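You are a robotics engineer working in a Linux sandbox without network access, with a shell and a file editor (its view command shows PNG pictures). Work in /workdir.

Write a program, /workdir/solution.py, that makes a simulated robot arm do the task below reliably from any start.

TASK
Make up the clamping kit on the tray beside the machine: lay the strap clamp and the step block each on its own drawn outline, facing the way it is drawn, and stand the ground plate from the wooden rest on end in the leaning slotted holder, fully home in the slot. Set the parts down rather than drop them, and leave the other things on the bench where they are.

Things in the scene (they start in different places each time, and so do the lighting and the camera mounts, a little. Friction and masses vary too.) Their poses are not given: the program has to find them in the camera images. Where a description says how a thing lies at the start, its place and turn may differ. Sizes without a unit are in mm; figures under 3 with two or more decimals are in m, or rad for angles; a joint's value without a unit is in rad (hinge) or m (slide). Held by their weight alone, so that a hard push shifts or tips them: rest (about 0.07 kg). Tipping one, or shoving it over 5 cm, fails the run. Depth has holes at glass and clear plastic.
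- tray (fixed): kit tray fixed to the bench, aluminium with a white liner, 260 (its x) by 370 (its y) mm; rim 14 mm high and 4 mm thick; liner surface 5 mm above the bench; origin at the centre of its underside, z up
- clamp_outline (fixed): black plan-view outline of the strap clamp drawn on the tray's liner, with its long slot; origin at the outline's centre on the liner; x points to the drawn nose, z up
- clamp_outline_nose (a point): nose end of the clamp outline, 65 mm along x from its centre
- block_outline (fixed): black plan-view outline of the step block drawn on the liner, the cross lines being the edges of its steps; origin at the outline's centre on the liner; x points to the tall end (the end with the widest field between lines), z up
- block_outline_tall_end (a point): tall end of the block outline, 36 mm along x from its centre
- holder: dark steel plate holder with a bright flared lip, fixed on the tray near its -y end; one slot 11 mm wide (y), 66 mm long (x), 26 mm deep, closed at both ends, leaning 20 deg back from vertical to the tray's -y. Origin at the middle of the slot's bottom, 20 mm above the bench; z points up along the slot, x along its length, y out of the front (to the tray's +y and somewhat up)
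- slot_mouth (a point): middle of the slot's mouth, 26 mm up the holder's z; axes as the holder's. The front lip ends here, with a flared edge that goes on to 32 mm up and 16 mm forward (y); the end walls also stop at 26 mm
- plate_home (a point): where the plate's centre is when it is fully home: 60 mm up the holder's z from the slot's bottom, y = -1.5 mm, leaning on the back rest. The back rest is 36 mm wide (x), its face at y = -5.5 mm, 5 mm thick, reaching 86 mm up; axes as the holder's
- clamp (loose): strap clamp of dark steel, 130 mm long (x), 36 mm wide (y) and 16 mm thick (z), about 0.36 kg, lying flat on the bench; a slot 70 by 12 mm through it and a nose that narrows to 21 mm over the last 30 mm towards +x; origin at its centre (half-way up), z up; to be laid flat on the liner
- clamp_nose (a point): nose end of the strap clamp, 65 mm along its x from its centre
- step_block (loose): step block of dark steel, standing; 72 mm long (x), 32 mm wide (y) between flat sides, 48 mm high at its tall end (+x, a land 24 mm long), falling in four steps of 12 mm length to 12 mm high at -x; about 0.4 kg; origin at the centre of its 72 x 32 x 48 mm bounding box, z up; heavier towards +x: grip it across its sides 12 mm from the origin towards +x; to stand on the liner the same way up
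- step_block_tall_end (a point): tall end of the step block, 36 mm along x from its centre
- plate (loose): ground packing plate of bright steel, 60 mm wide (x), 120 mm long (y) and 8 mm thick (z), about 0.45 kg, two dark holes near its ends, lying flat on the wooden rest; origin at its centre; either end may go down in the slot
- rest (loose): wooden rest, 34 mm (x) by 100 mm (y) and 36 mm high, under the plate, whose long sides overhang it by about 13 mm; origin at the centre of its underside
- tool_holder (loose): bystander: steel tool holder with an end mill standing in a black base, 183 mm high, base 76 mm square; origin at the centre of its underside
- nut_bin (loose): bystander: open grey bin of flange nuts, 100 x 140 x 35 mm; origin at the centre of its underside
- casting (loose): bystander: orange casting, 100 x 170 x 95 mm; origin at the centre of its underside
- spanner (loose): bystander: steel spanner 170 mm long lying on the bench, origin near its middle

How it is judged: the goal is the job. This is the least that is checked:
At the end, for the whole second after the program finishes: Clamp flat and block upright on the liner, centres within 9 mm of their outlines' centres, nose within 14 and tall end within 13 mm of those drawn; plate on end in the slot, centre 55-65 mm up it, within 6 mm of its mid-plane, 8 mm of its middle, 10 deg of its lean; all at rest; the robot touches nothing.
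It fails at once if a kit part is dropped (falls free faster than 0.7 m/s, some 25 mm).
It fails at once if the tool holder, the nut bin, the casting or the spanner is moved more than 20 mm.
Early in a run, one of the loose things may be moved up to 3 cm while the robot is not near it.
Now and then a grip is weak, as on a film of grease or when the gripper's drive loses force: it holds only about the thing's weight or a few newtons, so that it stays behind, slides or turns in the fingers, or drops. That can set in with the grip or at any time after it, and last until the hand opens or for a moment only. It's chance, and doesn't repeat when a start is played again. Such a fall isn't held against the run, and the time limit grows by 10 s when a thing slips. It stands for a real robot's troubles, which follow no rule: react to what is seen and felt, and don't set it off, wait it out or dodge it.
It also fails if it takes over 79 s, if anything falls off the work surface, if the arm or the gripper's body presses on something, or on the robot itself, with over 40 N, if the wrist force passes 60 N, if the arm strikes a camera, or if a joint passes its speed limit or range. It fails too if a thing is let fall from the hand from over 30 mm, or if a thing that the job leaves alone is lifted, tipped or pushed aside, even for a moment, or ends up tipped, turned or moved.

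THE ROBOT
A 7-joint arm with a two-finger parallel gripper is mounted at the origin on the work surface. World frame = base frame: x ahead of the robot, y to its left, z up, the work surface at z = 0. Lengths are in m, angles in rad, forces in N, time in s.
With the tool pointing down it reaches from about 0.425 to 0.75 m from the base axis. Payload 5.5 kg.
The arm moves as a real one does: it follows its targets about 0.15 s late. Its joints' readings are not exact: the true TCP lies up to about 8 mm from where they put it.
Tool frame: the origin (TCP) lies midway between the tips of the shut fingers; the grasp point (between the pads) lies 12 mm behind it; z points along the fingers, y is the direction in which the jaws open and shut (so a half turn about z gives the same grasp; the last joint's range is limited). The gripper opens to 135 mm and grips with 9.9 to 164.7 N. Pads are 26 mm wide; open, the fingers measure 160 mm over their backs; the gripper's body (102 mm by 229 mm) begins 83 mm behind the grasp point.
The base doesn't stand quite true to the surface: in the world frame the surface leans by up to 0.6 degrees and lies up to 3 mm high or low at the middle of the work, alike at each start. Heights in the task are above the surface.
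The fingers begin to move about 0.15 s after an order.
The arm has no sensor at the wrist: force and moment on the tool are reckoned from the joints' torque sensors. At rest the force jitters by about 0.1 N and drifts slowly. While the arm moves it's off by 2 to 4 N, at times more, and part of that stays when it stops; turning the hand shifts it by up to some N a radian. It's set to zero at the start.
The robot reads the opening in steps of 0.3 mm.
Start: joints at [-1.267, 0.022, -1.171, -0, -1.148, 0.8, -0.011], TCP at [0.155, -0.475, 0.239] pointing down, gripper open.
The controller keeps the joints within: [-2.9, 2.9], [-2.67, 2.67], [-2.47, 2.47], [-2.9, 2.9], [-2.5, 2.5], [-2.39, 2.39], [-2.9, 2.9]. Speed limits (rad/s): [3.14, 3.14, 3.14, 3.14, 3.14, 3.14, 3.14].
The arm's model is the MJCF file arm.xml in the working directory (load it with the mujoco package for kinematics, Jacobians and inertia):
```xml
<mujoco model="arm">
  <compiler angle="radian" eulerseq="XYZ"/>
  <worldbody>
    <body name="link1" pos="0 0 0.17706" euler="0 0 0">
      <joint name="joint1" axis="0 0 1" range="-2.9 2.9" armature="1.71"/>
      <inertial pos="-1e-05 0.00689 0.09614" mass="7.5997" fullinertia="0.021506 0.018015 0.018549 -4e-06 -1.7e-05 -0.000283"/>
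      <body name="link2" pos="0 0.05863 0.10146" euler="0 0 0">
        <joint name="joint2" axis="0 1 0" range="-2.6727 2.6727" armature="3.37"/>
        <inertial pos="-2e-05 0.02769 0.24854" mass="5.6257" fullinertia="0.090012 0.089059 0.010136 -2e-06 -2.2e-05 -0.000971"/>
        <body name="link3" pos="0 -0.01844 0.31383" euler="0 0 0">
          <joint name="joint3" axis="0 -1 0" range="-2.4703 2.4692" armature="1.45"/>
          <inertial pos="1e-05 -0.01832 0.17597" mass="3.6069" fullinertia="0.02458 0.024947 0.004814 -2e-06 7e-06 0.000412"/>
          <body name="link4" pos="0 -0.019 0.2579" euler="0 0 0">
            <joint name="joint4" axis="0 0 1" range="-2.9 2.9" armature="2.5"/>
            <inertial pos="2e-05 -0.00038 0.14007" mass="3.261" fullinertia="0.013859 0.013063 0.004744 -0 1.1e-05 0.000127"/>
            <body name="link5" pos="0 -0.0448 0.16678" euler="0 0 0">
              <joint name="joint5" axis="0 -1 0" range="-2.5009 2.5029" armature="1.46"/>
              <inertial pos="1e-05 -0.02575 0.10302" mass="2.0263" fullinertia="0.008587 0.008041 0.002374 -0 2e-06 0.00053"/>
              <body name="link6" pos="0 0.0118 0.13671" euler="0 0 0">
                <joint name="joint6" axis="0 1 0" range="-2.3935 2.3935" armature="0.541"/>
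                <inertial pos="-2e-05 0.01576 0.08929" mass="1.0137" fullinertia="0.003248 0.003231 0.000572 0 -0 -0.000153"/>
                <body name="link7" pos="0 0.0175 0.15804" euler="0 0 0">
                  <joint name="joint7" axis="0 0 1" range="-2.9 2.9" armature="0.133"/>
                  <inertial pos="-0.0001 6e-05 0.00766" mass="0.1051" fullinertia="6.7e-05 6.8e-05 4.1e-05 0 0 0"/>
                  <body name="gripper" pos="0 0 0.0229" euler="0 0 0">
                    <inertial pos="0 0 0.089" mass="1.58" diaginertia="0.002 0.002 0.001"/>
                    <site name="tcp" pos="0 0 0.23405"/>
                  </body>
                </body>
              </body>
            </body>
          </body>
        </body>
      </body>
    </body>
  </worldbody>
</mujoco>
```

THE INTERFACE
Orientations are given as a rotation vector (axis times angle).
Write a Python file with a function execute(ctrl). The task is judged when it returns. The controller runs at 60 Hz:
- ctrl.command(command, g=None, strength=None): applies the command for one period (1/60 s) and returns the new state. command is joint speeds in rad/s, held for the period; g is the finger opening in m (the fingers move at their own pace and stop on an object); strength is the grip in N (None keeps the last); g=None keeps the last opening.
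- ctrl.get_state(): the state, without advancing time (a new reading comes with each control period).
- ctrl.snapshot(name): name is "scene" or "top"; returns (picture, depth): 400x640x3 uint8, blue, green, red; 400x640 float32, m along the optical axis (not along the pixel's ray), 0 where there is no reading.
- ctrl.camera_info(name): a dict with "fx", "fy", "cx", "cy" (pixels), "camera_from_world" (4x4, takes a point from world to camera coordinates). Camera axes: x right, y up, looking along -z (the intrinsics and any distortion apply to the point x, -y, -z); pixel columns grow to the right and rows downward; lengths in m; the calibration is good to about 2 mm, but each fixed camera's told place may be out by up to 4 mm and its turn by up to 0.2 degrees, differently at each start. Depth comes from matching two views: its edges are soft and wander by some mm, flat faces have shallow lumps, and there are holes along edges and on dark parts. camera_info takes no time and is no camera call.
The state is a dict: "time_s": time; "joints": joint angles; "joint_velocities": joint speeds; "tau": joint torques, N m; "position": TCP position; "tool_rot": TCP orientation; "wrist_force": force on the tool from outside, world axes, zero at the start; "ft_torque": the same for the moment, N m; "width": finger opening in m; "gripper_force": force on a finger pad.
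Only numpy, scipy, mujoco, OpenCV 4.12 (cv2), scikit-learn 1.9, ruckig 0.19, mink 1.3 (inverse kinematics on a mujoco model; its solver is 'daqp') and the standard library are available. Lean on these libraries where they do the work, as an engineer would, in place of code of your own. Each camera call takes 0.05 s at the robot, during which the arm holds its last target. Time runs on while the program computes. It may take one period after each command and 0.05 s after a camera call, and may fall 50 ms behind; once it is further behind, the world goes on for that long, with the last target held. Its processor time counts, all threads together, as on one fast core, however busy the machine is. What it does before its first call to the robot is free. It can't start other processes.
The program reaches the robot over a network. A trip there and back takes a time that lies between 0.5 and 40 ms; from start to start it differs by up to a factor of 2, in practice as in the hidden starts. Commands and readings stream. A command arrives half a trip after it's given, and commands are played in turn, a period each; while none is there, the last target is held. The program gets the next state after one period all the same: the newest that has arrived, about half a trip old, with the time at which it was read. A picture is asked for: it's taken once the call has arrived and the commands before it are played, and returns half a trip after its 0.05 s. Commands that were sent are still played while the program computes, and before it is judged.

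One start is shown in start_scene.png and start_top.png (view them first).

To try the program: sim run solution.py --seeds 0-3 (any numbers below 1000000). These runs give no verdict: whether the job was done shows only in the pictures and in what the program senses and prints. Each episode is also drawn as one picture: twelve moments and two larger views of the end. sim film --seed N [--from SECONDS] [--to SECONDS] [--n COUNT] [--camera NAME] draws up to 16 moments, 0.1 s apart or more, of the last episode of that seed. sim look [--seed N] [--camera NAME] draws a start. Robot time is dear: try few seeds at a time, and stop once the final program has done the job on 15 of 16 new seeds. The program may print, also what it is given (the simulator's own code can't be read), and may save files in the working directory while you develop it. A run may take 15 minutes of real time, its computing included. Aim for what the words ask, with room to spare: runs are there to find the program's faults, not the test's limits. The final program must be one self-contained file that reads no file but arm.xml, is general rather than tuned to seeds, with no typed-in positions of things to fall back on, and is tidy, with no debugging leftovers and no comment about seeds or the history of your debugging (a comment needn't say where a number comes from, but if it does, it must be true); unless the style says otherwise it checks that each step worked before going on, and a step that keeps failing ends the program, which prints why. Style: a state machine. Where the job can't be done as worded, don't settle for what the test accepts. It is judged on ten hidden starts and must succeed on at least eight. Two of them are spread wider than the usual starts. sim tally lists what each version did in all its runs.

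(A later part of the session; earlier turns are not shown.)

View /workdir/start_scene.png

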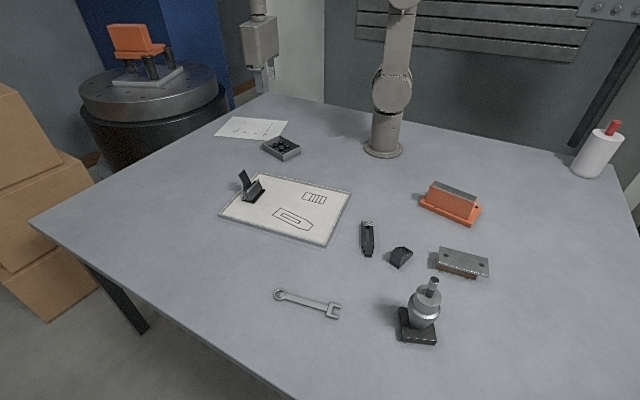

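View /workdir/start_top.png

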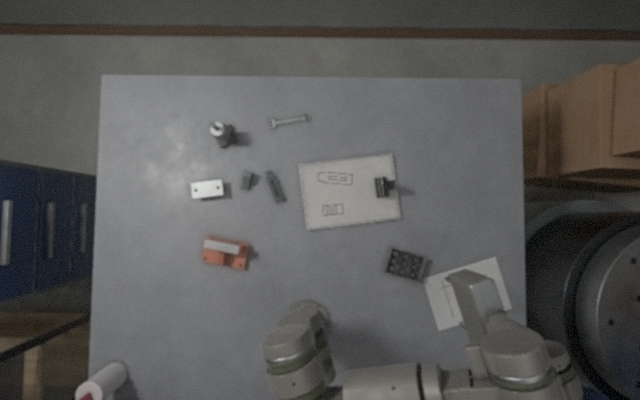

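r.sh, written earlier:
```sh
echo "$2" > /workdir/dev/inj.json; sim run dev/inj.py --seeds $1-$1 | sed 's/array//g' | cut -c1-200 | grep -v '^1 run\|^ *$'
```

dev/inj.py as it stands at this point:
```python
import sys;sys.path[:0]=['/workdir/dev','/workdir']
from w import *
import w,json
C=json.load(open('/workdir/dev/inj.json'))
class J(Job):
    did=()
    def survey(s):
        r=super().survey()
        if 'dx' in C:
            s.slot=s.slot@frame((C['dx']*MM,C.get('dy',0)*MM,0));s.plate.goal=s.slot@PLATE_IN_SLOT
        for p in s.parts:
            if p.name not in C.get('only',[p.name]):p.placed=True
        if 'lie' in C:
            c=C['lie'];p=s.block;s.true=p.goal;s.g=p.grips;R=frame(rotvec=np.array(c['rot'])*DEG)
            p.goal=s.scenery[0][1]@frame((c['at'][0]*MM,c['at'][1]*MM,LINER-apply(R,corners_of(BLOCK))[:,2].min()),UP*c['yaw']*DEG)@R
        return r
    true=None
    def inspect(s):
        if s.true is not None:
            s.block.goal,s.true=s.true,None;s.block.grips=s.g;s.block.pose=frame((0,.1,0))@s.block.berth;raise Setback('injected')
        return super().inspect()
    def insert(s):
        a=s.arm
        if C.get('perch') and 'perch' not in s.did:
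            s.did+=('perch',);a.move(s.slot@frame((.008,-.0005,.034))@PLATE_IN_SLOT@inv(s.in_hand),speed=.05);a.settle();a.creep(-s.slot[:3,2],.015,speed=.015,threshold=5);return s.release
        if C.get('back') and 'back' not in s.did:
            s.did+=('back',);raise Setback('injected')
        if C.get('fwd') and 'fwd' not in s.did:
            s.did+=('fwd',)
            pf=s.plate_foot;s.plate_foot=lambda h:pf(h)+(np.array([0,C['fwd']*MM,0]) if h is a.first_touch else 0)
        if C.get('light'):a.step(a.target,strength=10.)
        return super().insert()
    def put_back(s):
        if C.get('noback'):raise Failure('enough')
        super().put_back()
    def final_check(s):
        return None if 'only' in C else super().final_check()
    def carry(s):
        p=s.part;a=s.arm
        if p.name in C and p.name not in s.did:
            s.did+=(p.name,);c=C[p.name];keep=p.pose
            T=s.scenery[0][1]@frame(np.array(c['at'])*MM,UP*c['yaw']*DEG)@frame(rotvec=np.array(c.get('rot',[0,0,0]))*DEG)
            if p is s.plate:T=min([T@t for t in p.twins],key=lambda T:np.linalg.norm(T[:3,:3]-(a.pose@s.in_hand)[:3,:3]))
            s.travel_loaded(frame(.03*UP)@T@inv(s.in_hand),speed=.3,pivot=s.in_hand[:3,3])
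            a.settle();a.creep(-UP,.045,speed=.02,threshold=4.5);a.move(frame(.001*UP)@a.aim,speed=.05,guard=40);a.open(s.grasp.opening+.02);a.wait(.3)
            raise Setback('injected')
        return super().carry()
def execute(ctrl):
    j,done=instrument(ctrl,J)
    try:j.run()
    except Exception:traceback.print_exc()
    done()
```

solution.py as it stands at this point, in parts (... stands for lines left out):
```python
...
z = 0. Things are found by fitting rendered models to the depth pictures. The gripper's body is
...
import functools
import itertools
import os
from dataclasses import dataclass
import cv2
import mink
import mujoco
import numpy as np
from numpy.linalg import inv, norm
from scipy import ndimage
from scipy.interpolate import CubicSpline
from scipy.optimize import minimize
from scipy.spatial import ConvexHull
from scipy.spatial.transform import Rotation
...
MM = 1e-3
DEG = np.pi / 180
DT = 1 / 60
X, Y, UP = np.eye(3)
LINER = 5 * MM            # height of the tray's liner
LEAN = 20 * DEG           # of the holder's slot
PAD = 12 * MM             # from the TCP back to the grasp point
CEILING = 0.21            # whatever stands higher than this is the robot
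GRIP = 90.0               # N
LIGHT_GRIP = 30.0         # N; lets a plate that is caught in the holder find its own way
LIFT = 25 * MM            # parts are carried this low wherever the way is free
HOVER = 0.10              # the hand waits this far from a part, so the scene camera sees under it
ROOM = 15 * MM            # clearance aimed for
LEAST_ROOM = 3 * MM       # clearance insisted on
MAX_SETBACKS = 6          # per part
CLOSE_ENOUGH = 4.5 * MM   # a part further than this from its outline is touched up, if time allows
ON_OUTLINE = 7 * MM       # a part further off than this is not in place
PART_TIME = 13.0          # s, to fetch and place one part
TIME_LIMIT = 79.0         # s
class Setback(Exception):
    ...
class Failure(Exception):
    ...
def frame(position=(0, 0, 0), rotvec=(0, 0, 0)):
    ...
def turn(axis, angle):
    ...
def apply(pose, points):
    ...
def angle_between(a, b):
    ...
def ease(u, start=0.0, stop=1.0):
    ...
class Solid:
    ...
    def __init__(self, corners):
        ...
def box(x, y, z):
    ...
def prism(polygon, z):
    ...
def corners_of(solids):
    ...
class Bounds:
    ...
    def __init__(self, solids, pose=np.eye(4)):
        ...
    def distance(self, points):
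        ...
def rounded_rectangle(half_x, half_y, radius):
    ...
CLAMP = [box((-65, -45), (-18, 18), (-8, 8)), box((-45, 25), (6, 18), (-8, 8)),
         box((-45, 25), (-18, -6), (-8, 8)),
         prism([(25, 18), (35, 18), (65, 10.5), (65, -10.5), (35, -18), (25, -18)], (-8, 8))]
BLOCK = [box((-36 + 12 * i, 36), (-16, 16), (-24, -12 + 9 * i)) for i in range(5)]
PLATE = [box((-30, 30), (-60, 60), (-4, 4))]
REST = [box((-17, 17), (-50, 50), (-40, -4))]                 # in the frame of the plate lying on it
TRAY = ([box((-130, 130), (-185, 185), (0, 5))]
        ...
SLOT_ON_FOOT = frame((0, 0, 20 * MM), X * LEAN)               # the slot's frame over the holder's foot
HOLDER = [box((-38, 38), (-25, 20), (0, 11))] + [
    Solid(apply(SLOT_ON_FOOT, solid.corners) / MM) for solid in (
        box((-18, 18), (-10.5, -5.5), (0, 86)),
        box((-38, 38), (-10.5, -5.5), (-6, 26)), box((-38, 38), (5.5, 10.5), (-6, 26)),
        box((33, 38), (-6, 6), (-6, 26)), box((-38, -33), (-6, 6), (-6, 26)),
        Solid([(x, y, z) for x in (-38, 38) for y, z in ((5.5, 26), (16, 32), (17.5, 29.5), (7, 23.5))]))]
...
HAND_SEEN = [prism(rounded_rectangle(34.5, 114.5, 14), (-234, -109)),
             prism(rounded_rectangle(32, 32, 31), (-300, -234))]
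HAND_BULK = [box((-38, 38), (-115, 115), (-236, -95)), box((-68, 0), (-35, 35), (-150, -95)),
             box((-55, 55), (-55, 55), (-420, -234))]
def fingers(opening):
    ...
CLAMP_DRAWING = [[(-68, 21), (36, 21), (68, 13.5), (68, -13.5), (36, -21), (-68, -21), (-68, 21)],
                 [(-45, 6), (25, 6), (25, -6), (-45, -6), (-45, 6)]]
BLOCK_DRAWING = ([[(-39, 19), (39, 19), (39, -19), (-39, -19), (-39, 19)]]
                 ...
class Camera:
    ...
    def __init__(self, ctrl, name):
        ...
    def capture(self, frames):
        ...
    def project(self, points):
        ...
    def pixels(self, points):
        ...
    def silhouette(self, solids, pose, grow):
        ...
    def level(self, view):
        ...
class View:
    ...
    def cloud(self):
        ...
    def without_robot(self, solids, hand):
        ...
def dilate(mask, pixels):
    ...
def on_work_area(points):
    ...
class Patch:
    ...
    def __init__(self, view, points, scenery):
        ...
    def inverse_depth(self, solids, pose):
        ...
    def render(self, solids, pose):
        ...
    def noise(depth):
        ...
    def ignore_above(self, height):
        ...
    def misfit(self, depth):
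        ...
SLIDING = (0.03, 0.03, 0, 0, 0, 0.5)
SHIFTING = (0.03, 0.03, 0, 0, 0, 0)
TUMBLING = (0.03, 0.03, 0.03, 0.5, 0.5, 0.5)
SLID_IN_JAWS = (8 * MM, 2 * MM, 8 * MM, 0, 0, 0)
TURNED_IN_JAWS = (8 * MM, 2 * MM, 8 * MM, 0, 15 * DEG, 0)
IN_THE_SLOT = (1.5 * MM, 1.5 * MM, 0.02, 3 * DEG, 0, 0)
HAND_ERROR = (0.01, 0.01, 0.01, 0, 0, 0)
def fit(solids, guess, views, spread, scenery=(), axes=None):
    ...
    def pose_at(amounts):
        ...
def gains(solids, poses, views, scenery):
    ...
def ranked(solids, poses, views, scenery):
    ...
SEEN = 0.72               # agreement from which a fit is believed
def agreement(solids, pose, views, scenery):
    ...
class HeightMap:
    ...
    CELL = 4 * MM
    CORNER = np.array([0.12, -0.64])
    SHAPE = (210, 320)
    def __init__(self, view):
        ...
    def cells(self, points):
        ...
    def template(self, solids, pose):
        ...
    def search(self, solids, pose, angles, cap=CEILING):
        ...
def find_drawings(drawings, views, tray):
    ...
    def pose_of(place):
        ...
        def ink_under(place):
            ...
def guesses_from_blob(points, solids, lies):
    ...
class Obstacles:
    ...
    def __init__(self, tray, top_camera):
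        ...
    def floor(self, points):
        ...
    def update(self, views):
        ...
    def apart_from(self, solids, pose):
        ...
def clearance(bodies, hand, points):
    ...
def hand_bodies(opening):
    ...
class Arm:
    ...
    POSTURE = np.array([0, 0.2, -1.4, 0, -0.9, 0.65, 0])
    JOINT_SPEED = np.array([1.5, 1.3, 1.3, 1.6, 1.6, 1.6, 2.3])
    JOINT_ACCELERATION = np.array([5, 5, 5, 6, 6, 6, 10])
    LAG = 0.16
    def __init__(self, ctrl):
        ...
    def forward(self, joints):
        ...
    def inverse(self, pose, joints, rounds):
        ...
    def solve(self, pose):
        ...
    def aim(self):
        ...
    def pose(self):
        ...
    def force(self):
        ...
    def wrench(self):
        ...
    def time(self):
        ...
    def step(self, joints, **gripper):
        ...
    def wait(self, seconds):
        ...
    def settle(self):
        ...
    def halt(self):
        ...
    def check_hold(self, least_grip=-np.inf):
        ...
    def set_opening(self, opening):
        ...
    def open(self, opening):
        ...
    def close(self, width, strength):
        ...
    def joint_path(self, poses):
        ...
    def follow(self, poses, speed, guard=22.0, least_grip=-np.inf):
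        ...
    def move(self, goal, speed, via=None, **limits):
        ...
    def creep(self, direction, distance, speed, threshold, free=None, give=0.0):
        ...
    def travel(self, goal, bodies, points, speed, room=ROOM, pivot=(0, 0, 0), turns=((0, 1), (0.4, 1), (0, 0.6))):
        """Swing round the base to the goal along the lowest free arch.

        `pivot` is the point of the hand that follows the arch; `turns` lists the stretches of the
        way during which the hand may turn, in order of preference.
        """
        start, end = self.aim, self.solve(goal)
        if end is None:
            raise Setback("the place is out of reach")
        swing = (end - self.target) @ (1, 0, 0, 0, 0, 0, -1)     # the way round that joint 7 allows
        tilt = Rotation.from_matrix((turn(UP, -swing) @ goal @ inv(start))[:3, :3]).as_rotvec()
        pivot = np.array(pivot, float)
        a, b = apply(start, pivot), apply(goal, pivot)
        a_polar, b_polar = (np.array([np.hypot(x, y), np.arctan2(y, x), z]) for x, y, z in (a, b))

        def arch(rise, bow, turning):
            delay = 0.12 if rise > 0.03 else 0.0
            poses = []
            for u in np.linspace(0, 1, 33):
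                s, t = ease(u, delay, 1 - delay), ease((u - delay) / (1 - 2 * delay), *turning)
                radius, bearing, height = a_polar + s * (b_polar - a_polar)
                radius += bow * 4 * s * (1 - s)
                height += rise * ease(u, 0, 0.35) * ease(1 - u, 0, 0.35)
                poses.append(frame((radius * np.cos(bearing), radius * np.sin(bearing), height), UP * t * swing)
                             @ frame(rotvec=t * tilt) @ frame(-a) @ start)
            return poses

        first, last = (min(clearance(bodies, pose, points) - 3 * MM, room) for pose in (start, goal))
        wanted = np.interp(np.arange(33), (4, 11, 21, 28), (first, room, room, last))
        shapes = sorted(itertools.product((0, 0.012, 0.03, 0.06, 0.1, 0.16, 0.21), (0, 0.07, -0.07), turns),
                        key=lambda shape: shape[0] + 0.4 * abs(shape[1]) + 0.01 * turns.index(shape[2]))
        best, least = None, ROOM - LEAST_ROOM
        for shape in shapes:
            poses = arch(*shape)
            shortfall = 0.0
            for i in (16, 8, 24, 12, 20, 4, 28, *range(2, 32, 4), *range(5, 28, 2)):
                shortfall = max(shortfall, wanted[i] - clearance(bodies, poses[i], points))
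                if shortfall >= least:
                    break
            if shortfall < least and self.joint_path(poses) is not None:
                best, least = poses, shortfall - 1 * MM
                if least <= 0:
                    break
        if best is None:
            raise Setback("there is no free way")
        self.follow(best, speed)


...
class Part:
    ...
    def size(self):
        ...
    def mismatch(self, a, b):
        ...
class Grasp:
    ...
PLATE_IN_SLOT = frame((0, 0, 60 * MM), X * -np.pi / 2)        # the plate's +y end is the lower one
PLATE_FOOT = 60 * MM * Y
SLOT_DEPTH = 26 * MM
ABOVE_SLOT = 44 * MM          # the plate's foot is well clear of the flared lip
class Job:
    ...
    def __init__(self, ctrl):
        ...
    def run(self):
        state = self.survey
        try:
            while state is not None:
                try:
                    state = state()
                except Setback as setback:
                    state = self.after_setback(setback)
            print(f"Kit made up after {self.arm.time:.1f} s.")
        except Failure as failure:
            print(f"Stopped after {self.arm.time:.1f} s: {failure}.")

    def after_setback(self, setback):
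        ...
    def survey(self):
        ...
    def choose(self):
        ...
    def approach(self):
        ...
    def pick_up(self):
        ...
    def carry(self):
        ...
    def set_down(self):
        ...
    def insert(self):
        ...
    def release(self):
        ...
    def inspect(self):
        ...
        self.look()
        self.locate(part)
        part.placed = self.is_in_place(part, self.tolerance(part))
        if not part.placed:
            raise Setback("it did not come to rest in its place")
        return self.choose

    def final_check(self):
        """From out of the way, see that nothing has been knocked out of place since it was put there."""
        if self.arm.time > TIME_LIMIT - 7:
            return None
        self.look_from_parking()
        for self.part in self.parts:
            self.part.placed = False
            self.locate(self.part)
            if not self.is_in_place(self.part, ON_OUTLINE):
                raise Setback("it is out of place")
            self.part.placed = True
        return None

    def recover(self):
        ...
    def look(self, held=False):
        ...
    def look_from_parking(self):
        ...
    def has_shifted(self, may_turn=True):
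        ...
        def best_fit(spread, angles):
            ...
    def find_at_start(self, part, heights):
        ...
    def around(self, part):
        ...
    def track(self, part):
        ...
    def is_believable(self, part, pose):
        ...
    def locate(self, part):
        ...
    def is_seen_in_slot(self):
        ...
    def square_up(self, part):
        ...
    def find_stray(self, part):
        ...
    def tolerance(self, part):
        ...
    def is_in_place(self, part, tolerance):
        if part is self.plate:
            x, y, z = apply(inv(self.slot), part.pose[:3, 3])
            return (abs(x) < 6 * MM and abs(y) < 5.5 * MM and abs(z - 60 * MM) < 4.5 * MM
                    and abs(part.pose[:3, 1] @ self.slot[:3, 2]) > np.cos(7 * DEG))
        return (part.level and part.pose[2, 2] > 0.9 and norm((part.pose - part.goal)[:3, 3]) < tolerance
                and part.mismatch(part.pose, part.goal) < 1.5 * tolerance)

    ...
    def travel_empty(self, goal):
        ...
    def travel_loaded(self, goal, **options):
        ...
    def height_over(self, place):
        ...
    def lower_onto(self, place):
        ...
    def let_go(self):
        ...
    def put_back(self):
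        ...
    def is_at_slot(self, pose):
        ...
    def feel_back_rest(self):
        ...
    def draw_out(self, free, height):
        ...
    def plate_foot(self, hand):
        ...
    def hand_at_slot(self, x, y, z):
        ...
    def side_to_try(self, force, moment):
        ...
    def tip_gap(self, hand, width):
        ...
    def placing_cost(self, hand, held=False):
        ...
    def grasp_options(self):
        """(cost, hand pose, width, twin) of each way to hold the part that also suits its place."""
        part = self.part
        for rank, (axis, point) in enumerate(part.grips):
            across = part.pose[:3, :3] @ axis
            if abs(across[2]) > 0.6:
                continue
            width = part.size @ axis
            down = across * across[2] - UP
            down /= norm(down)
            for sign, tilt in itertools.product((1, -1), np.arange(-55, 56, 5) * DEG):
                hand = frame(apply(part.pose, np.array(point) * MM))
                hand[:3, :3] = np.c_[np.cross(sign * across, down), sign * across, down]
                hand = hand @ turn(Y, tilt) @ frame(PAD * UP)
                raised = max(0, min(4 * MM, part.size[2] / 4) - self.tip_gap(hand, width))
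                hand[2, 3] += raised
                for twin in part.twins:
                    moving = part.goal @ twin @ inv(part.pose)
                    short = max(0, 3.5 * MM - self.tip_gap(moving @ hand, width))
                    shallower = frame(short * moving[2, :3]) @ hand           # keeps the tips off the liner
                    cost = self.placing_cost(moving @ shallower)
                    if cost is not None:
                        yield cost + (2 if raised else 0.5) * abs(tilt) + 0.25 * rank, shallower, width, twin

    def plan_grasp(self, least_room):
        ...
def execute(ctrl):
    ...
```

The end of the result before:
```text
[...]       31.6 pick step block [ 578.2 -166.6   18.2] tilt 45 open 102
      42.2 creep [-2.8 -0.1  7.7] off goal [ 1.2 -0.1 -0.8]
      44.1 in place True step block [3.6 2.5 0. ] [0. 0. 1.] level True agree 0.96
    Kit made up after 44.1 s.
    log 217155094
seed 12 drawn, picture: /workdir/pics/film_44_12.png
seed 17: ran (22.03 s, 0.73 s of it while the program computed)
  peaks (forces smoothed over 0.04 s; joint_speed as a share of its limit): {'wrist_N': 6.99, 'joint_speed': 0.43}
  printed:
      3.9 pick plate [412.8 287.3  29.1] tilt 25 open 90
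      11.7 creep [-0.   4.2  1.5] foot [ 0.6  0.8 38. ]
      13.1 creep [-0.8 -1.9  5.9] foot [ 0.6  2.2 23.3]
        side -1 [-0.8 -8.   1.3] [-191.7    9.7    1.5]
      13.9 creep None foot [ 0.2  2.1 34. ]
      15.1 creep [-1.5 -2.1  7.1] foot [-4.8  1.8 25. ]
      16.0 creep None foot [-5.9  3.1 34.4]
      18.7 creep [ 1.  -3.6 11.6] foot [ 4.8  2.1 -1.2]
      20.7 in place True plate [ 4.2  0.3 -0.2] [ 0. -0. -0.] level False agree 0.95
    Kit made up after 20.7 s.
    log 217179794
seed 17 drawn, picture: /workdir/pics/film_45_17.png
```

```bash
cd /workdir; python3 - <<'E'
s=open('solution.py').read()
def rep(a,b,n=1):
    global s
    assert s.count(a)==n,(a,s.count(a))
    s=s.replace(a,b)
rep("best, least = None, ROOM - LEAST_ROOM","best, least = None, np.inf")
rep('''                shortfall = max(shortfall, wanted[i] - clearance(bodies, poses[i], points))
''','''                gap = clearance(bodies, poses[i], points)
                shortfall = max(shortfall, wanted[i] - gap) if gap >= min(wanted[i], LEAST_ROOM) else np.inf
''')
rep('''                hand[2, 3] += raised
''','''                hand[2, 3] += raised
                if apply(hand, bulk)[:, 2].min() < LINER + 10 * MM:
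                    continue
''')
rep('''its place."""
        part = self.part
        for rank''','''its place."""
        part, bulk = self.part, corners_of(HAND_BULK)
        for rank''')
rep('''(abs(x) < 6 * MM and abs(y) < 5.5 * MM and abs(z - 60 * MM) < 4.5 * MM
''','''(abs(x) < 7 * MM and abs(y) < 5.5 * MM and 53 * MM < z < 64 * MM
''')
rep("if self.arm.time > TIME_LIMIT - 7:","if self.arm.time > TIME_LIMIT - PART_TIME:             # too late to mend anything")
rep('''            print(f"Kit made up after {self.arm.time:.1f} s.")
''','''            offsets = ", ".join(f"{part.name} {norm((part.pose - part.goal)[:3, 3]) / MM:.1f} mm"
                                for part in self.parts)
            print(f"Kit made up after {self.arm.time:.1f} s. Seen off centre: {offsets}.")
''')
open('solution.py','w').write(s)
s=open('dev/inj.py').read()
s=s.replace("a.move(s.slot@frame((.008,-.0005,.034))@PLATE_IN_SLOT@inv(s.in_hand),speed=.05);a.settle();","y,f=s.feel_back_rest();a.move(s.hand_at_slot(C['perch']*MM,y,.036),speed=.05);a.settle();")
open('dev/inj.py','w').write(s)
E
sh dev/r.sh 20 '{"perch":6,"only":["plate"]}'; sh dev/r.sh 21 '{"perch":-9,"only":["plate"]}'
```

```text
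seed 20: ran (35.29 s, 2.05 s of it while the program computed)
  peaks (forces smoothed over 0.04 s; joint_speed as a share of its limit): {'wrist_N': 18.16, 'joint_speed': 0.71}
  printed:
      4.0 pick plate [520.  266.3  29.1] tilt 25 open 90
      11.8 creep [0.3 4.4 2.2] foot [ 0.2 -0.4 37.7]
      13.4 creep [  2.3 -17.7   0.4] foot [ 6.1  0.5 25.3]
      15.1 track plate False [0. 0. 0.] [ 0.  0. -0.]
      17.7 track clamp True [-18.5  -9.7   0. ] [0.  0.  0.2]
      17.7 stray [ 455.  -425.1   37.6] [ 23.9 -24.4 -85.1] 0.9111747851002865
      17.7 in place False plate [-72.4  35.1 -16.7] [ 77.5  32.4 -93. ] level False agree 0.90
    17.7 s, plate: it did not come to rest in its place
      18.4 in place False plate [-72.5  35.3 -16.2] [ 78.3  32.8 -93.1] level False agree 0.92
      20.4 pick plate [ 456.  -424.4   25.7] tilt 5 open 90
      29.4 creep [-1.8  4.4  0.9] foot [-0.4 -3.2 37.2]
      31.9 creep [-1.3 -1.6  6.5] foot [ 0.1 -1.9  1.1]
      33.9 in place True plate [ 0.8  0.7 -2.5] [1.3 0.  0. ] level False agree 0.90
    Kit made up after 33.9 s. Seen off centre: plate 2.8 mm, clamp 245.6 mm, step block 329.3 mm.
    log 217274619
seed 20 drawn, picture: /workdir/pics/film_46_20.png
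seed 21: ran (33.67 s, 1.68 s of it while the program computed)
  peaks (forces smoothed over 0.04 s; joint_speed as a share of its limit): {'wrist_N': 15.95, 'joint_speed': 0.44}
  printed:
      3.8 pick plate [418.6 251.3  29.1] tilt 25 open 90
      11.6 creep [0.3 4.  1.1] foot [ 1.1 -0.7 37.8]
      13.2 creep [ -4.7 -17.4   1.7] foot [-8.6  0.3 26. ]
      14.9 track plate False [0. 0. 0.] [0. 0. 0.]
      17.5 track step block True [21.1  0.4  0. ] [ 0.  0. -1.]
      17.5 stray [ 506.6 -440.6   38.6] [-20.7  27.7 -98.2] 0.9456289978678039
      17.5 in place False plate [ 71.   35.2 -13.9] [ 31.9  72.3 -58.7] level False agree 0.94
    17.5 s, plate: it did not come to rest in its place
      18.2 in place False plate [ 71.6  35.3 -13.5] [ 30.6  72.8 -58.4] level False agree 0.94
      20.2 pick plate [ 493.7 -437.5   34.5] tilt 5 open 90
      27.7 creep [-0.   4.2  1.5] foot [ 1.1 -1.4 38.1]
      30.3 creep [-1.8 -2.6 10.2] foot [ 0.1 -0.1 -1.4]
      32.4 in place True plate [ 2.2  1.9 -2.8] [ 1.5 -0.  -0. ] level False agree 0.90
    Kit made up after 32.4 s. Seen off centre: plate 4.0 mm, clamp 487.5 mm, step block 294.2 mm.
    log 217316144
seed 21 drawn, picture: /workdir/pics/film_47_21.png
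```

```bash
cd /workdir; python3 - <<'E'
s=open('dev/inj.py').read()
s=s.replace("    def final_check","    def is_in_place(s,p,t):\n        return False if C.get('redo') and p.placings<2 else super().is_in_place(p,t)\n    def final_check")
open('dev/inj.py','w').write(s)
E
sh dev/r.sh 22 '{"redo":1,"only":["plate"]}'; awk 'length>120{print FILENAME": "FNR": "length}' solution.py; sed -n '/^class Arm/,$p' solution.py | head -c 29000
```

```text
seed 22: ran (45.43 s, 2.55 s of it while the program computed)
  peaks (forces smoothed over 0.04 s; joint_speed as a share of its limit): {'wrist_N': 53.36, 'joint_speed': 0.32}
  printed:
      4.0 pick plate [479.7 315.8  28.4] tilt 15 open 90
      11.9 creep [-0.8  4.1  1.9] foot [ 0.6 -0.4 37.9]
      14.5 creep [-0.7 -4.8 10.4] foot [ 1.   1.3 -1.4]
      16.5 in place False plate [ 1.5  3.3 -1.3] [0.8 0.  0. ] level False agree 0.93
    16.5 s, plate: it did not come to rest in its place
      17.8 in place False plate [ 1.5  2.8 -1.5] [ 1.3 -0.   0. ] level False agree 0.92
      19.4 pick plate [ 544.8 -368.8   64.8] tilt 45 open 90
      21.3 creep [-22.1  16.6  23.3] foot [ 1.5 -0.1 -2.8]
    21.3 s, plate: it is stuck in the slot
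      21.6 creep [0.1 4.2 6.5] foot [ 1.5 -0.5 -2.9]
      23.2 in place False plate [ 2.   2.3 -1.6] [ 0.6 -0.   0. ] level False agree 0.93
      23.9 pick plate [ 545.2 -369.1   65.2] tilt 45 open 90
      25.8 creep [-21.4  20.7  24.5] foot [ 1.2 -1.2 -2.7]
    25.8 s, plate: it is stuck in the slot
      26.0 creep None foot [ 1.2 -1.3 -2.6]
      27.6 in place False plate [ 2.   1.9 -1. ] [1. 0. 0.] level False agree 0.95
      28.4 pick plate [ 545.2 -368.7   65.8] tilt 45 open 90
      30.3 creep [-21.1  21.4  25.6] foot [ 1.3 -0.  -1.8]
    30.3 s, plate: it is stuck in the slot
      30.6 creep [-2.4  9.  12.9] foot [ 1.2 -0.6 -2.1]
      32.2 in place False plate [ 2.   2.3 -1.3] [0.8 0.  0. ] level False agree 0.92
      33.0 pick plate [ 545.2 -368.8   65.3] tilt 45 open 90
      34.9 creep [-20.9  18.9  24.3] foot [ 1.5 -0.5 -2.3]
    34.9 s, plate: it is stuck in the slot
      35.2 creep [-0.1  3.4  6.2] foot [ 1.5 -0.9 -2.4]
      36.8 in place False plate [ 1.7  1.6 -1.3] [ 0.6 -0.   0. ] level False agree 0.94
      37.5 pick plate [ 544.9 -369.1   66. ] tilt 45 open 90
      39.5 creep [-21.2  17.6  23.6] foot [ 1.6 -0.7 -1.5]
    39.5 s, plate: it is stuck in the slot
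      39.8 creep [0.4 4.4 7.2] foot [ 1.6 -1.1 -1.7]
      41.4 in place False plate [ 1.8  2.2 -1.8] [1.1 0.  0. ] level False agree 0.92
      42.1 pick plate [ 545.  -369.3   65.2] tilt 45 open 90
      44.1 creep [-21.5  19.7  25.9] foot [ 1.5 -0.7 -2.2]
    44.1 s, plate: it is stuck in the slot
    Stopped after 44.1 s: the plate keeps failing: it is stuck in the slot.
    log 217380003
seed 22 drawn, picture: /workdir/pics/film_48_22.png
class Arm:
    """Moves the hand in the bench frame and keeps count of the controller's joint target."""
    POSTURE = np.array([0, 0.2, -1.4, 0, -0.9, 0.65, 0])
    JOINT_SPEED = np.array([1.5, 1.3, 1.3, 1.6, 1.6, 1.6, 2.3])
    JOINT_ACCELERATION = np.array([5, 5, 5, 6, 6, 6, 10])
    LAG = 0.16

    def __init__(self, ctrl):
        folder = os.path.dirname(os.path.abspath(__file__))
        model = mujoco.MjModel.from_xml_path(os.path.join(folder, "arm.xml"))
        self.configuration = mink.Configuration(model)
        self.reach = mink.FrameTask("tcp", "site", position_cost=1.0, orientation_cost=0.3, lm_damping=0.02)
        self.posture = mink.PostureTask(model, cost=np.array([0, 1, 1, 1, 1, 1, 0]) * 1e-3)
        self.posture.set_target(self.POSTURE)
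        self.limits = [mink.ConfigurationLimit(model, min_distance_from_limits=0.05)]
        self.ctrl = ctrl
        self.base = np.eye(4)                 # from the arm model's world to the bench frame
        self.state = ctrl.get_state()
        self.target = np.array(self.state["joints"])
        self.held_width = None
        self.first_touch = None               # the hand's pose where the last creep began to feel a load
        self.last_knock = None                # force and moment at the last halt

    def forward(self, joints):
        self.configuration.update(joints)
        return self.base @ self.configuration.get_transform_frame_to_world("tcp", "site").as_matrix()

    def inverse(self, pose, joints, rounds):
        """Joints for the pose, starting from the given ones, and the error that remains."""
        self.configuration.update(joints)
        self.reach.set_target(mink.SE3.from_matrix(inv(self.base) @ pose))
        for _ in range(rounds):
            change = mink.solve_ik(self.configuration, [self.reach, self.posture], 1.0, "daqp",
                                   damping=1e-6, limits=self.limits)
            self.configuration.integrate_inplace(change * 0.3 / max(0.3, np.abs(change).max()), 1.0)
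        return self.configuration.q.copy(), norm(self.reach.compute_error(self.configuration))

    def solve(self, pose):
        """Joints for the pose, or None if it is out of easy reach."""
        wrist = apply(pose, -0.4 * UP)
        seed = self.POSTURE.copy()
        seed[0] = np.arctan2(wrist[1], wrist[0])
        roll = seed[0] + np.pi / 2 - np.arctan2(pose[1, 1], pose[0, 1])
        seed[6] = np.clip((roll + np.pi) % (2 * np.pi) - np.pi, -2.7, 2.7)
        joints, error = self.inverse(pose, seed, 20)
        return joints if error < 0.5 * MM and abs(joints[6]) < 2.75 else None

    @property
    def aim(self):
        return self.forward(self.target)

    @property
    def pose(self):
        return self.forward(self.state["joints"])

    @property
    def force(self):
        return np.array(self.state["wrist_force"])

    @property
    def wrench(self):
        return np.array([self.state["wrist_force"], self.state["ft_torque"]])

    @property
    def time(self):
        return self.state["time_s"]

    def step(self, joints, **gripper):
        speeds = np.clip((joints - self.target) / DT, -2.6, 2.6)
        self.state = self.ctrl.command(speeds, **gripper)
        self.target = self.target + speeds * DT

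    def wait(self, seconds):
        for _ in range(round(seconds / DT)):
            self.step(self.target)

    def settle(self):
        for _ in range(45):
            self.step(self.target)
            if np.abs(self.state["joint_velocities"]).max() < 0.012:
                break

    def halt(self):
        """Take the target, which runs ahead, back to where the arm is."""
        joints, wrenches = np.array(self.state["joints"]), []
        for _ in range(8):
            wrenches.append(self.wrench)
            self.step(joints)
        self.last_knock = np.mean(wrenches[:4], axis=0)

    def check_hold(self, least_grip=-np.inf):
        if self.held_width is not None and self.state["width"] < self.held_width - 4 * MM:
            self.held_width = None
            self.halt()
            raise Setback("it slipped out of the fingers")
        if self.state["gripper_force"] < least_grip:
            self.halt()
            raise Setback("the grip has gone weak")

    def set_opening(self, opening):
        self.held_width = None
        self.step(self.target, g=opening)

    def open(self, opening):
        self.set_opening(opening)
        for _ in range(70):
            self.step(self.target)
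            if self.state["width"] > opening - 3 * MM:
                return
        raise Setback("the fingers do not open")

    def close(self, width, strength):
        self.step(self.target, g=0.0, strength=strength)
        for _ in range(50):
            self.step(self.target)
            if self.state["gripper_force"] > 0.7 * strength or self.state["width"] < width - 6 * MM:
                break
        self.wait(0.1)
        if abs(self.state["width"] - width) > 4 * MM:
            raise Setback(f"the fingers closed to {self.state['width'] / MM:.0f} mm, not on the part")
        if self.state["gripper_force"] < 0.4 * strength:
            raise Setback("the grip is weak")
        self.held_width = width

    def joint_path(self, poses):
        """Joints along the poses, from the present target on, or None if one is out of reach."""
        path = [self.inverse(poses[0], self.target, 12)[0]]
        for pose in poses[1:]:
            joints, error = self.inverse(pose, path[-1], 4)
            if error > 1 * MM:
                return None
            path.append(joints)
        return path + np.outer(1 - ease(np.linspace(0, 1, len(path))), self.target - path[0])

    def follow(self, poses, speed, guard=22.0, least_grip=-np.inf):
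        """Run through poses, evenly spaced in time, as fast as the limits allow; stop at a knock."""
        path = self.joint_path(poses)
        if path is None:
            raise Setback("the way leads out of reach")
        u = np.linspace(0, 1, len(poses))
        spline = CubicSpline(u, path, bc_type="clamped")
        travel = CubicSpline(u, [pose[:3, 3] for pose in poses], bc_type="clamped")
        duration = max(0.2, np.abs(spline(u, 1) / self.JOINT_SPEED).max(),
                       np.sqrt(np.abs(spline(u, 2) / self.JOINT_ACCELERATION).max()),
                       norm(travel(u, 1), axis=1).max() / speed,
                       np.sqrt(norm(travel(u, 2), axis=1).max() / (5 * speed)))
        free = self.force
        for joints in spline(np.linspace(0, 1, int(duration / DT) + 2)[1:]):
            self.step(joints)
            self.check_hold(least_grip)
            if norm(self.force - free) > guard and norm(self.force) > norm(free):
                self.halt()
                raise Setback("the hand ran into something")
            free += 0.03 * (self.force - free)

    def move(self, goal, speed, via=None, **limits):
        """Short straight move; with `via`, the hand lines up on that pose's way to the goal early on."""
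        start = self.aim
        via = start if via is None else via
        rotation = Rotation.from_matrix(goal[:3, :3] @ start[:3, :3].T).as_rotvec()
        lined_up = 1.0 if via is start else 0.45
        self.follow([frame(start[:3, 3] + ease(u, 0, lined_up) * (via - start)[:3, 3] + ease(u) * (goal - via)[:3, 3],
                           ease(u, 0, lined_up) * rotation) @ frame(-start[:3, 3]) @ start
                     for u in np.linspace(0, 1, 17)], speed, **limits)

    def creep(self, direction, distance, speed, threshold, free=None, give=0.0):
        """Feel along a direction; returns the force met, or None.

        `free` is the force reading out of contact (default: the present one). The hand yields to
        sideways forces at `give` m/s per N.
        """
        pose, joints = self.aim, self.target
        expected, free = joints.copy(), self.force if free is None else free.copy()
        start = pose[:3, 3].copy()
        self.first_touch = self.pose
        for _ in range(int((distance / speed + 0.8) / DT)):
            load = self.force - free
            if -load @ direction > threshold or norm(load) > 25:
                self.halt()
                return load
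            if (self.pose[:3, 3] - start) @ direction > distance:
                break
            if norm(load) < 2.5:
                free += 0.05 * load
            if -load @ direction < 1.5:
                self.first_touch = self.pose
            sideways = load - (load @ direction) * direction
            pose[:3, 3] += (speed * direction + give * (sideways - np.clip(sideways, -3, 3))) * DT
            joints = self.inverse(pose, joints, 1)[0]
            expected += (joints - expected) * DT / self.LAG
            # The joints stick when they start or reverse: push harder on any that falls behind.
            self.step(joints + 1.2 * np.clip(expected - self.state["joints"], -0.004, 0.004))
            self.check_hold()
        self.halt()
        return None

    def travel(self, goal, bodies, points, speed, room=ROOM, pivot=(0, 0, 0), turns=((0, 1), (0.4, 1), (0, 0.6))):
        """Swing round the base to the goal along the lowest free arch.

        `pivot` is the point of the hand that follows the arch; `turns` lists the stretches of the
        way during which the hand may turn, in order of preference.
        """
        start, end = self.aim, self.solve(goal)
        if end is None:
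            raise Setback("the place is out of reach")
        swing = (end - self.target) @ (1, 0, 0, 0, 0, 0, -1)     # the way round that joint 7 allows
        tilt = Rotation.from_matrix((turn(UP, -swing) @ goal @ inv(start))[:3, :3]).as_rotvec()
        pivot = np.array(pivot, float)
        a, b = apply(start, pivot), apply(goal, pivot)
        a_polar, b_polar = (np.array([np.hypot(x, y), np.arctan2(y, x), z]) for x, y, z in (a, b))

        def arch(rise, bow, turning):
            delay = 0.12 if rise > 0.03 else 0.0
            poses = []
            for u in np.linspace(0, 1, 33):
                s, t = ease(u, delay, 1 - delay), ease((u - delay) / (1 - 2 * delay), *turning)
                radius, bearing, height = a_polar + s * (b_polar - a_polar)
                radius += bow * 4 * s * (1 - s)
                height += rise * ease(u, 0, 0.35) * ease(1 - u, 0, 0.35)
                poses.append(frame((radius * np.cos(bearing), radius * np.sin(bearing), height), UP * t * swing)
                             @ frame(rotvec=t * tilt) @ frame(-a) @ start)
            return poses

        first, last = (min(clearance(bodies, pose, points) - 3 * MM, room) for pose in (start, goal))
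        wanted = np.interp(np.arange(33), (4, 11, 21, 28), (first, room, room, last))
        shapes = sorted(itertools.product((0, 0.012, 0.03, 0.06, 0.1, 0.16, 0.21), (0, 0.07, -0.07), turns),
                        key=lambda shape: shape[0] + 0.4 * abs(shape[1]) + 0.01 * turns.index(shape[2]))
        best, least = None, np.inf
        for shape in shapes:
            poses = arch(*shape)
            shortfall = 0.0
            for i in (16, 8, 24, 12, 20, 4, 28, *range(2, 32, 4), *range(5, 28, 2)):
                gap = clearance(bodies, poses[i], points)
                shortfall = max(shortfall, wanted[i] - gap) if gap >= min(wanted[i], LEAST_ROOM) else np.inf
                if shortfall >= least:
                    break
            if shortfall < least and self.joint_path(poses) is not None:
                best, least = poses, shortfall - 1 * MM
                if least <= 0:
                    break
        if best is None:
            raise Setback("there is no free way")
        self.follow(best, speed)


# ----------------------------------------------------------------------------------------- the job

@dataclass(eq=False)
class Part:
    name: str
    solids: list
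    grips: list               # (jaw axis, grasp point in mm) in the part's frame, best first
    lies: list                # the ways it can come to lie
    twins: list               # turns that leave it looking the same
    stand: tuple = ()         # solids it lies on, which are fitted along with it
    pose: np.ndarray = None
    berth: np.ndarray = None  # where it last lay level, and can be put back
    goal: np.ndarray = None
    level: bool = True        # known to lie square on a level surface
    placed: bool = False
    placings: int = 0
    setbacks: int = 0

    @property
    def size(self):
        return np.ptp(corners_of(self.solids), axis=0)

    def mismatch(self, a, b):
        """How far apart two poses of the part are at its ends."""
< truncated lines 310-344 >
...+ [turn(axis, np.pi) for axis in (X, Y, UP)], stand=tuple(REST))
        self.parts = [self.plate, self.clamp, self.block]
        self.part = self.grasp = self.in_hand = None
        self.cameras = self.views = self.bare_depth = None
        self.scenery = self.slot = self.obstacles = self.parking = None
        self.hand_seen = False
        self.failed_surveys = 0

    def run(self):
        state = self.survey
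        try:
            while state is not None:
                try:
                    state = state()
                except Setback as setback:
                    state = self.after_setback(setback)
            offsets = ", ".join(f"{part.name} {norm((part.pose - part.goal)[:3, 3]) / MM:.1f} mm"
                                for part in self.parts)
            print(f"Kit made up after {self.arm.time:.1f} s. Seen off centre: {offsets}.")
        except Failure as failure:
            print(f"Stopped after {self.arm.time:.1f} s: {failure}.")

    def after_setback(self, setback):
        print(f"{self.arm.time:.1f} s, {self.part.name if self.part else 'survey'}: {setback}")
        if self.part is None:
            self.failed_surveys += 1
            if self.failed_surveys > MAX_SETBACKS:
                raise Failure(f"the survey keeps failing: {setback}")
            return self.survey
        self.part.setbacks += 1
        if self.part.setbacks > MAX_SETBACKS:
            raise Failure(f"the {self.part.name} keeps failing: {setback}")
        return self.recover

    # -- states

    def survey(self):
        """Calibrate on the bench, and find the tray, the holder, the outlines and the parts."""
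        self.cameras = [Camera(self.ctrl, "top"), Camera(self.ctrl, "scene")]
        views = [camera.capture(4) for camera in self.cameras]
        self.arm.base = np.mean([camera.level(view) for camera, view in zip(self.cameras, views)], axis=0)
        self.parking = self.arm.aim
        self.views = views = [view.without_robot(HAND_BULK + fingers(0.135), self.parking) for view in views]

        tray = HeightMap(views[0]).search(TRAY, np.eye(4), range(0, 180, 5), cap=8 * MM)[0]
        trays = [fit(TRAY, tray, [view], SLIDING) for view in views]
        for camera, seen in zip(self.cameras, trays):         # make the cameras agree on the tray
            camera.pose = frame(np.mean(trays, axis=0)[:3, 3] - seen[:3, 3]) @ camera.pose
        tray = fit(TRAY, trays[0], views, SLIDING)
        heights = HeightMap(views[0])

        holder = heights.search(HOLDER, turn(UP, np.arctan2(tray[1, 0], tray[0, 0])), (0, 180))[0]
        if holder[:3, 0] @ tray[:3, 0] < 0:
            tray = tray @ turn(UP, np.pi)
        holder = fit(HOLDER, holder, views, SHIFTING, [(TRAY, tray)])
        if agreement(HOLDER, holder, views, [(TRAY, tray)]) < 0.6:
            raise Setback("the tray with the holder cannot be found")
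        self.scenery = [(TRAY, tray), (HOLDER, holder)]
        self.slot = holder @ SLOT_ON_FOOT
        self.plate.goal = self.slot @ PLATE_IN_SLOT
        for part, outline in zip((self.clamp, self.block),
                                 find_drawings((CLAMP_DRAWING, BLOCK_DRAWING), views, tray)):
            part.goal = outline @ frame(UP * part.size[2] / 2)

        self.bare_depth = views[0].depth.copy()               # from above, without the kit
        for part in self.parts:
            part.pose = part.berth = self.find_at_start(part, heights)
            self.bare_depth[self.cameras[0].silhouette(part.solids, part.pose, 3)] = 0
        self.obstacles = Obstacles(tray, self.cameras[0])
        self.obstacles.update(views)
        return self.choose

    def choose(self):
        """Take the plate first, then the part nearer its place; put off one that is hemmed in."""
        waiting = [part for part in self.parts if not part.placed]
        if not waiting:
            return self.final_check
        for part in waiting:
            self.track(part)
        waiting.sort(key=lambda part: (part is not self.plate, norm((part.goal - part.pose)[:3, 3])))
        for room in (ROOM / 2, LEAST_ROOM):
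            for self.part in waiting:
                self.grasp = self.plan_grasp(room)
                if self.grasp is not None:
                    return self.approach
        raise Setback("there is no room to grasp it")

    def approach(self):
        """Hover over the part and look again, since things may have been moved."""
        arm = self.arm
        for _ in range(3):
            arm.set_opening(self.grasp.opening)
            self.travel_empty(self.grasp.hover)
            self.look()
            if not self.track(self.part):
                raise Setback("it is no longer where it was")
            self.grasp = self.plan_grasp(LEAST_ROOM)
            if self.grasp is None:
                raise Setback("there is no room to grasp it")
            change = inv(arm.aim) @ self.grasp.hover
            if norm(change[:3, 3]) < 0.02 and Rotation.from_matrix(change[:3, :3]).magnitude() < 8 * DEG:
                return self.pick_up
        raise Setback("it does not stay put")

    def pick_up(self):
        arm, part, grasp = self.arm, self.part, self.grasp
        arm.set_opening(grasp.opening)
        if self.tip_gap(grasp.hand, grasp.width) > 3 * MM:
            arm.move(grasp.hand, speed=0.15, guard=10.0, via=grasp.hover)
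        else:                                                 # a thin part: feel for the surface under it
            arm.move(frame(7 * MM * UP) @ grasp.hand, speed=0.15, guard=10.0, via=grasp.hover)
            arm.settle()
            if arm.creep(-UP, 13 * MM, speed=0.012, threshold=4.0) is not None:
                arm.creep(UP, (arm.first_touch - arm.pose)[2, 3] + 0.7 * MM, speed=0.008, threshold=np.inf)
        arm.settle()

        free, caught = arm.force, self.is_at_slot(part.pose)
        arm.close(grasp.width, LIGHT_GRIP if caught else GRIP)
        self.in_hand = inv(grasp.hand) @ part.pose @ inv(grasp.twin)
        self.in_hand[:3, 3] -= (inv(grasp.hand) @ arm.pose)[:3, 3] * (1, 0, 1)
        self.obstacles.points = self.obstacles.apart_from(part.solids, part.pose)
        if part.level:
            part.berth = part.pose
        if caught:
            self.draw_out(free, ABOVE_SLOT)
            arm.step(arm.target, strength=GRIP)
        else:
            arm.move(frame(LIFT * UP) @ arm.aim, speed=0.07, least_grip=GRIP / 2)
        for _ in range(15):                                   # the arm runs late
            arm.step(arm.target)
            arm.check_hold(0 if caught else GRIP / 2)
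        return self.carry

    def carry(self):
        """Bring the part to just short of its place, and see how it now sits in the fingers."""
        part = self.part
        for _ in range(3):
            if self.placing_cost(part.goal @ inv(self.in_hand), held=True) is None:
                raise Setback("it cannot be placed as it is held")
            if part is self.plate:
                self.travel_loaded(self.hand_at_slot(0, 10 * MM, ABOVE_SLOT), speed=0.4,
                                   pivot=apply(self.in_hand, PLATE_FOOT), turns=((0.3, 1), (0, 1), (0, 0.6)))
            else:
                self.travel_loaded(frame(18 * MM * UP) @ part.goal @ inv(self.in_hand), speed=0.32,
                                   pivot=self.in_hand[:3, 3])
            if not self.has_shifted():
                return self.insert if part is self.plate else self.set_down
        raise Setback("it keeps shifting in the fingers")

    def set_down(self):
        self.lower_onto(self.part.goal)
        if self.height_over(self.part.goal) > 6 * MM:
            self.has_shifted()
            if self.height_over(self.part.goal) > 6 * MM:
                raise Setback("something is in the way on the outline")
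        return self.release

    def insert(self):
        """Feel for the back rest, then slide down it; if the plate catches on an end wall, try beside."""
        arm = self.arm
        up = self.slot[:3, 2]
        side = 0
        for along, forward in np.array([(0, 0), (4, 0), (-4, 0), (0, -1), (8, 0), (-8, 0), (0, 1.5)]) * MM:
            if along == 0:
                y, free = self.feel_back_rest()
            z = self.plate_foot(arm.pose)[2]
            arm.move(self.hand_at_slot(side * along, y + forward, z), speed=0.06, guard=20.0)
            arm.wait(0.15)
            wrench = arm.wrench
            arm.creep(-up, z + 5 * MM, speed=0.02, threshold=6.0, free=free, give=1 * MM)
            force, moment = arm.last_knock - wrench
            shifted = self.has_shifted(may_turn=False)
            if self.plate_foot(arm.pose)[2] < 8 * MM:
                return self.release
            if shifted:
                raise Setback("it slid in the fingers instead of entering the slot")
            side = side or self.side_to_try(force, moment)
            self.draw_out(free, SLOT_DEPTH + 6 * MM)
        raise Setback("it does not enter the slot")

    def release(self):
        part = self.part
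        part.pose, part.stand, part.level = self.arm.pose @ self.in_hand, (), False
        part.placings += 1
        self.let_go()
        return self.inspect

    def inspect(self):
        part = self.part
        self.look()
        self.locate(part)
        part.placed = self.is_in_place(part, self.tolerance(part))
        if not part.placed:
            raise Setback("it did not come to rest in its place")
        return self.choose

    def final_check(self):
        """From out of the way, see that nothing has been knocked out of place since it was put there."""
        if self.arm.time > TIME_LIMIT - PART_TIME:             # too late to mend anything
            return None
        self.look_from_parking()
        for self.part in self.parts:
            self.part.placed = False
            self.locate(self.part)
            if not self.is_in_place(self.part, ON_OUTLINE):
                raise Setback("it is out of place")
            self.part.placed = True
        return None

    def recover(self):
        """Put back whatever is held, withdraw, and find the part again."""
        arm, part = self.arm, self.part
        if arm.held_width is not None:
            self.put_back()
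        elif arm.pose[2, 3] < 1.5 * HOVER:
            self.let_go()
        part.level = False
        self.look()
        self.locate(part)
        part.placed = self.is_in_place(part, self.tolerance(part))
        return self.choose

    # -- seeing

    def look(self, held=False):
        """Take pictures; correct the arm's pose by where they show the hand; update the obstacles."""
        arm = self.arm
        arm.settle()
        views = [camera.capture(3 if camera.name == "scene" else 2) for camera in self.cameras]
        arm.step(arm.target)
        hand = arm.pose
        seen = fit(HAND_SEEN, hand, views, HAND_ERROR)
        if norm((seen - hand)[:3, 3]) < 0.025 and agreement(HAND_SEEN, seen, views, ()) > 0.5:
            arm.base = frame((seen - hand)[:3, 3]) @ arm.base
            hand, self.hand_seen = seen, True
        if not self.hand_seen:
            raise Setback("the cameras do not show the hand")
        if held:
            self.views = [view.without_robot(HAND_BULK[:2], hand) for view in views]
        else:
            self.views = [view.without_robot(HAND_BULK + fingers(arm.state["width"]), hand) for view in views]
            self.obstacles.update(self.views)

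    def look_from_parking(self):
        if norm((self.arm.aim - self.parking)[:3, 3]) > 0.03:
            self.travel_empty(self.parking)
        self.look()

    def has_shifted(self, may_turn=True):
        """Look at the held part and update how it sits in the hand; True if that has changed much."""
        self.look(held=True)
        self.arm.check_hold()
        hand, solids = self.arm.pose, self.part.solids
        jaws, expected = hand @ frame(-PAD * UP), hand @ self.in_hand
        scenery = self.scenery + [(fingers(self.grasp.width), hand)]

        def best_fit(spread, angles):
            guesses = [frame(-UP * drop * MM) @ jaws @ turn(Y, angle * DEG) @ inv(jaws) @ expected
                       for drop in range(-16, 41, 8) for angle in angles]
            guess = ranked(solids, guesses, self.views, scenery)[0]
            return fit(solids, guess, self.views, spread, scenery, jaws)

        # A slide or a turn is believed only if it explains the views clearly better than none.
        poses = [fit(solids, expected, self.views, SLID_IN_JAWS, scenery, jaws), best_fit(SLID_IN_JAWS, [0])]
        if may_turn:
            poses.append(best_fit(TURNED_IN_JAWS, range(-72, 73, 12)))
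        pose = poses[np.argmax(gains(solids, poses, self.views, scenery) - 50 * np.arange(len(poses)))]
        if agreement(solids, pose, self.views, scenery) < 0.5:
            return False
        shifted = self.part.mismatch(pose, expected) > 7.5 * MM
        if shifted:
            print(f"{self.arm.time:.1f} s, {self.part.name}: it has shifted in the fingers")
            self.in_hand = inv(hand) @ pose
        elif self.part is not self.plate:                     # sight and reckoning are about equally good
            self.in_hand[:3, 3] += 0.6 * (inv(hand) @ pose - self.in_hand)[:3, 3]
        return shifted

    def find_at_start(self, part, heights):
        solids = [*part.solids, *part.stand]
        lying = frame(-UP * corners_of(solids)[:, 2].min())
        for guess in heights.search(solids, lying, range(0, 360, 12))[:6]:
            pose = ranked(solids, [fit(solids, guess @ turn(UP, flip), self.views, SLIDING, self.scenery)
                                         for flip in (0, np.pi)], self.views, self.scenery)[0]
            if agreement(part.solids, pose, self.views, self.scenery) > SEEN:
                return pose
        raise Setback(f"the {part.name} cannot be found")

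    def around(self, part):
        """The known things that may show behind or in front of the part."""
        return self.scenery + [(other.solids, other.pose) for other in self.parts if other is not part]

    def track(self, part):
        """Follow a resting part that may have been moved some 3 cm; False if it is not seen there."""
        solids, spread = [*part.solids, *part.stand], SLIDING if part.level else TUMBLING
        views, known, ticks = self.views, self.around(part), np.linspace(-0.03, 0.03, 7)
        guess = ranked(solids, [frame((x, y, 0)) @ part.pose for x in ticks for y in ticks], views, known)[0]
        pose = ranked(solids, [fit(solids, start, views, spread, known) for start in (part.pose, guess)],
                      views, known)[0]
        if not self.is_believable(part, pose):
            return False
        if part.mismatch(pose, part.pose) > 5 * MM:
            self.obstacles.points = self.obstacles.apart_from(part.solids, part.pose)
            self.obstacles.update(views)
            part.pose = pose
        return True

    def is_believable(self, part, pose):
        return (ap
```

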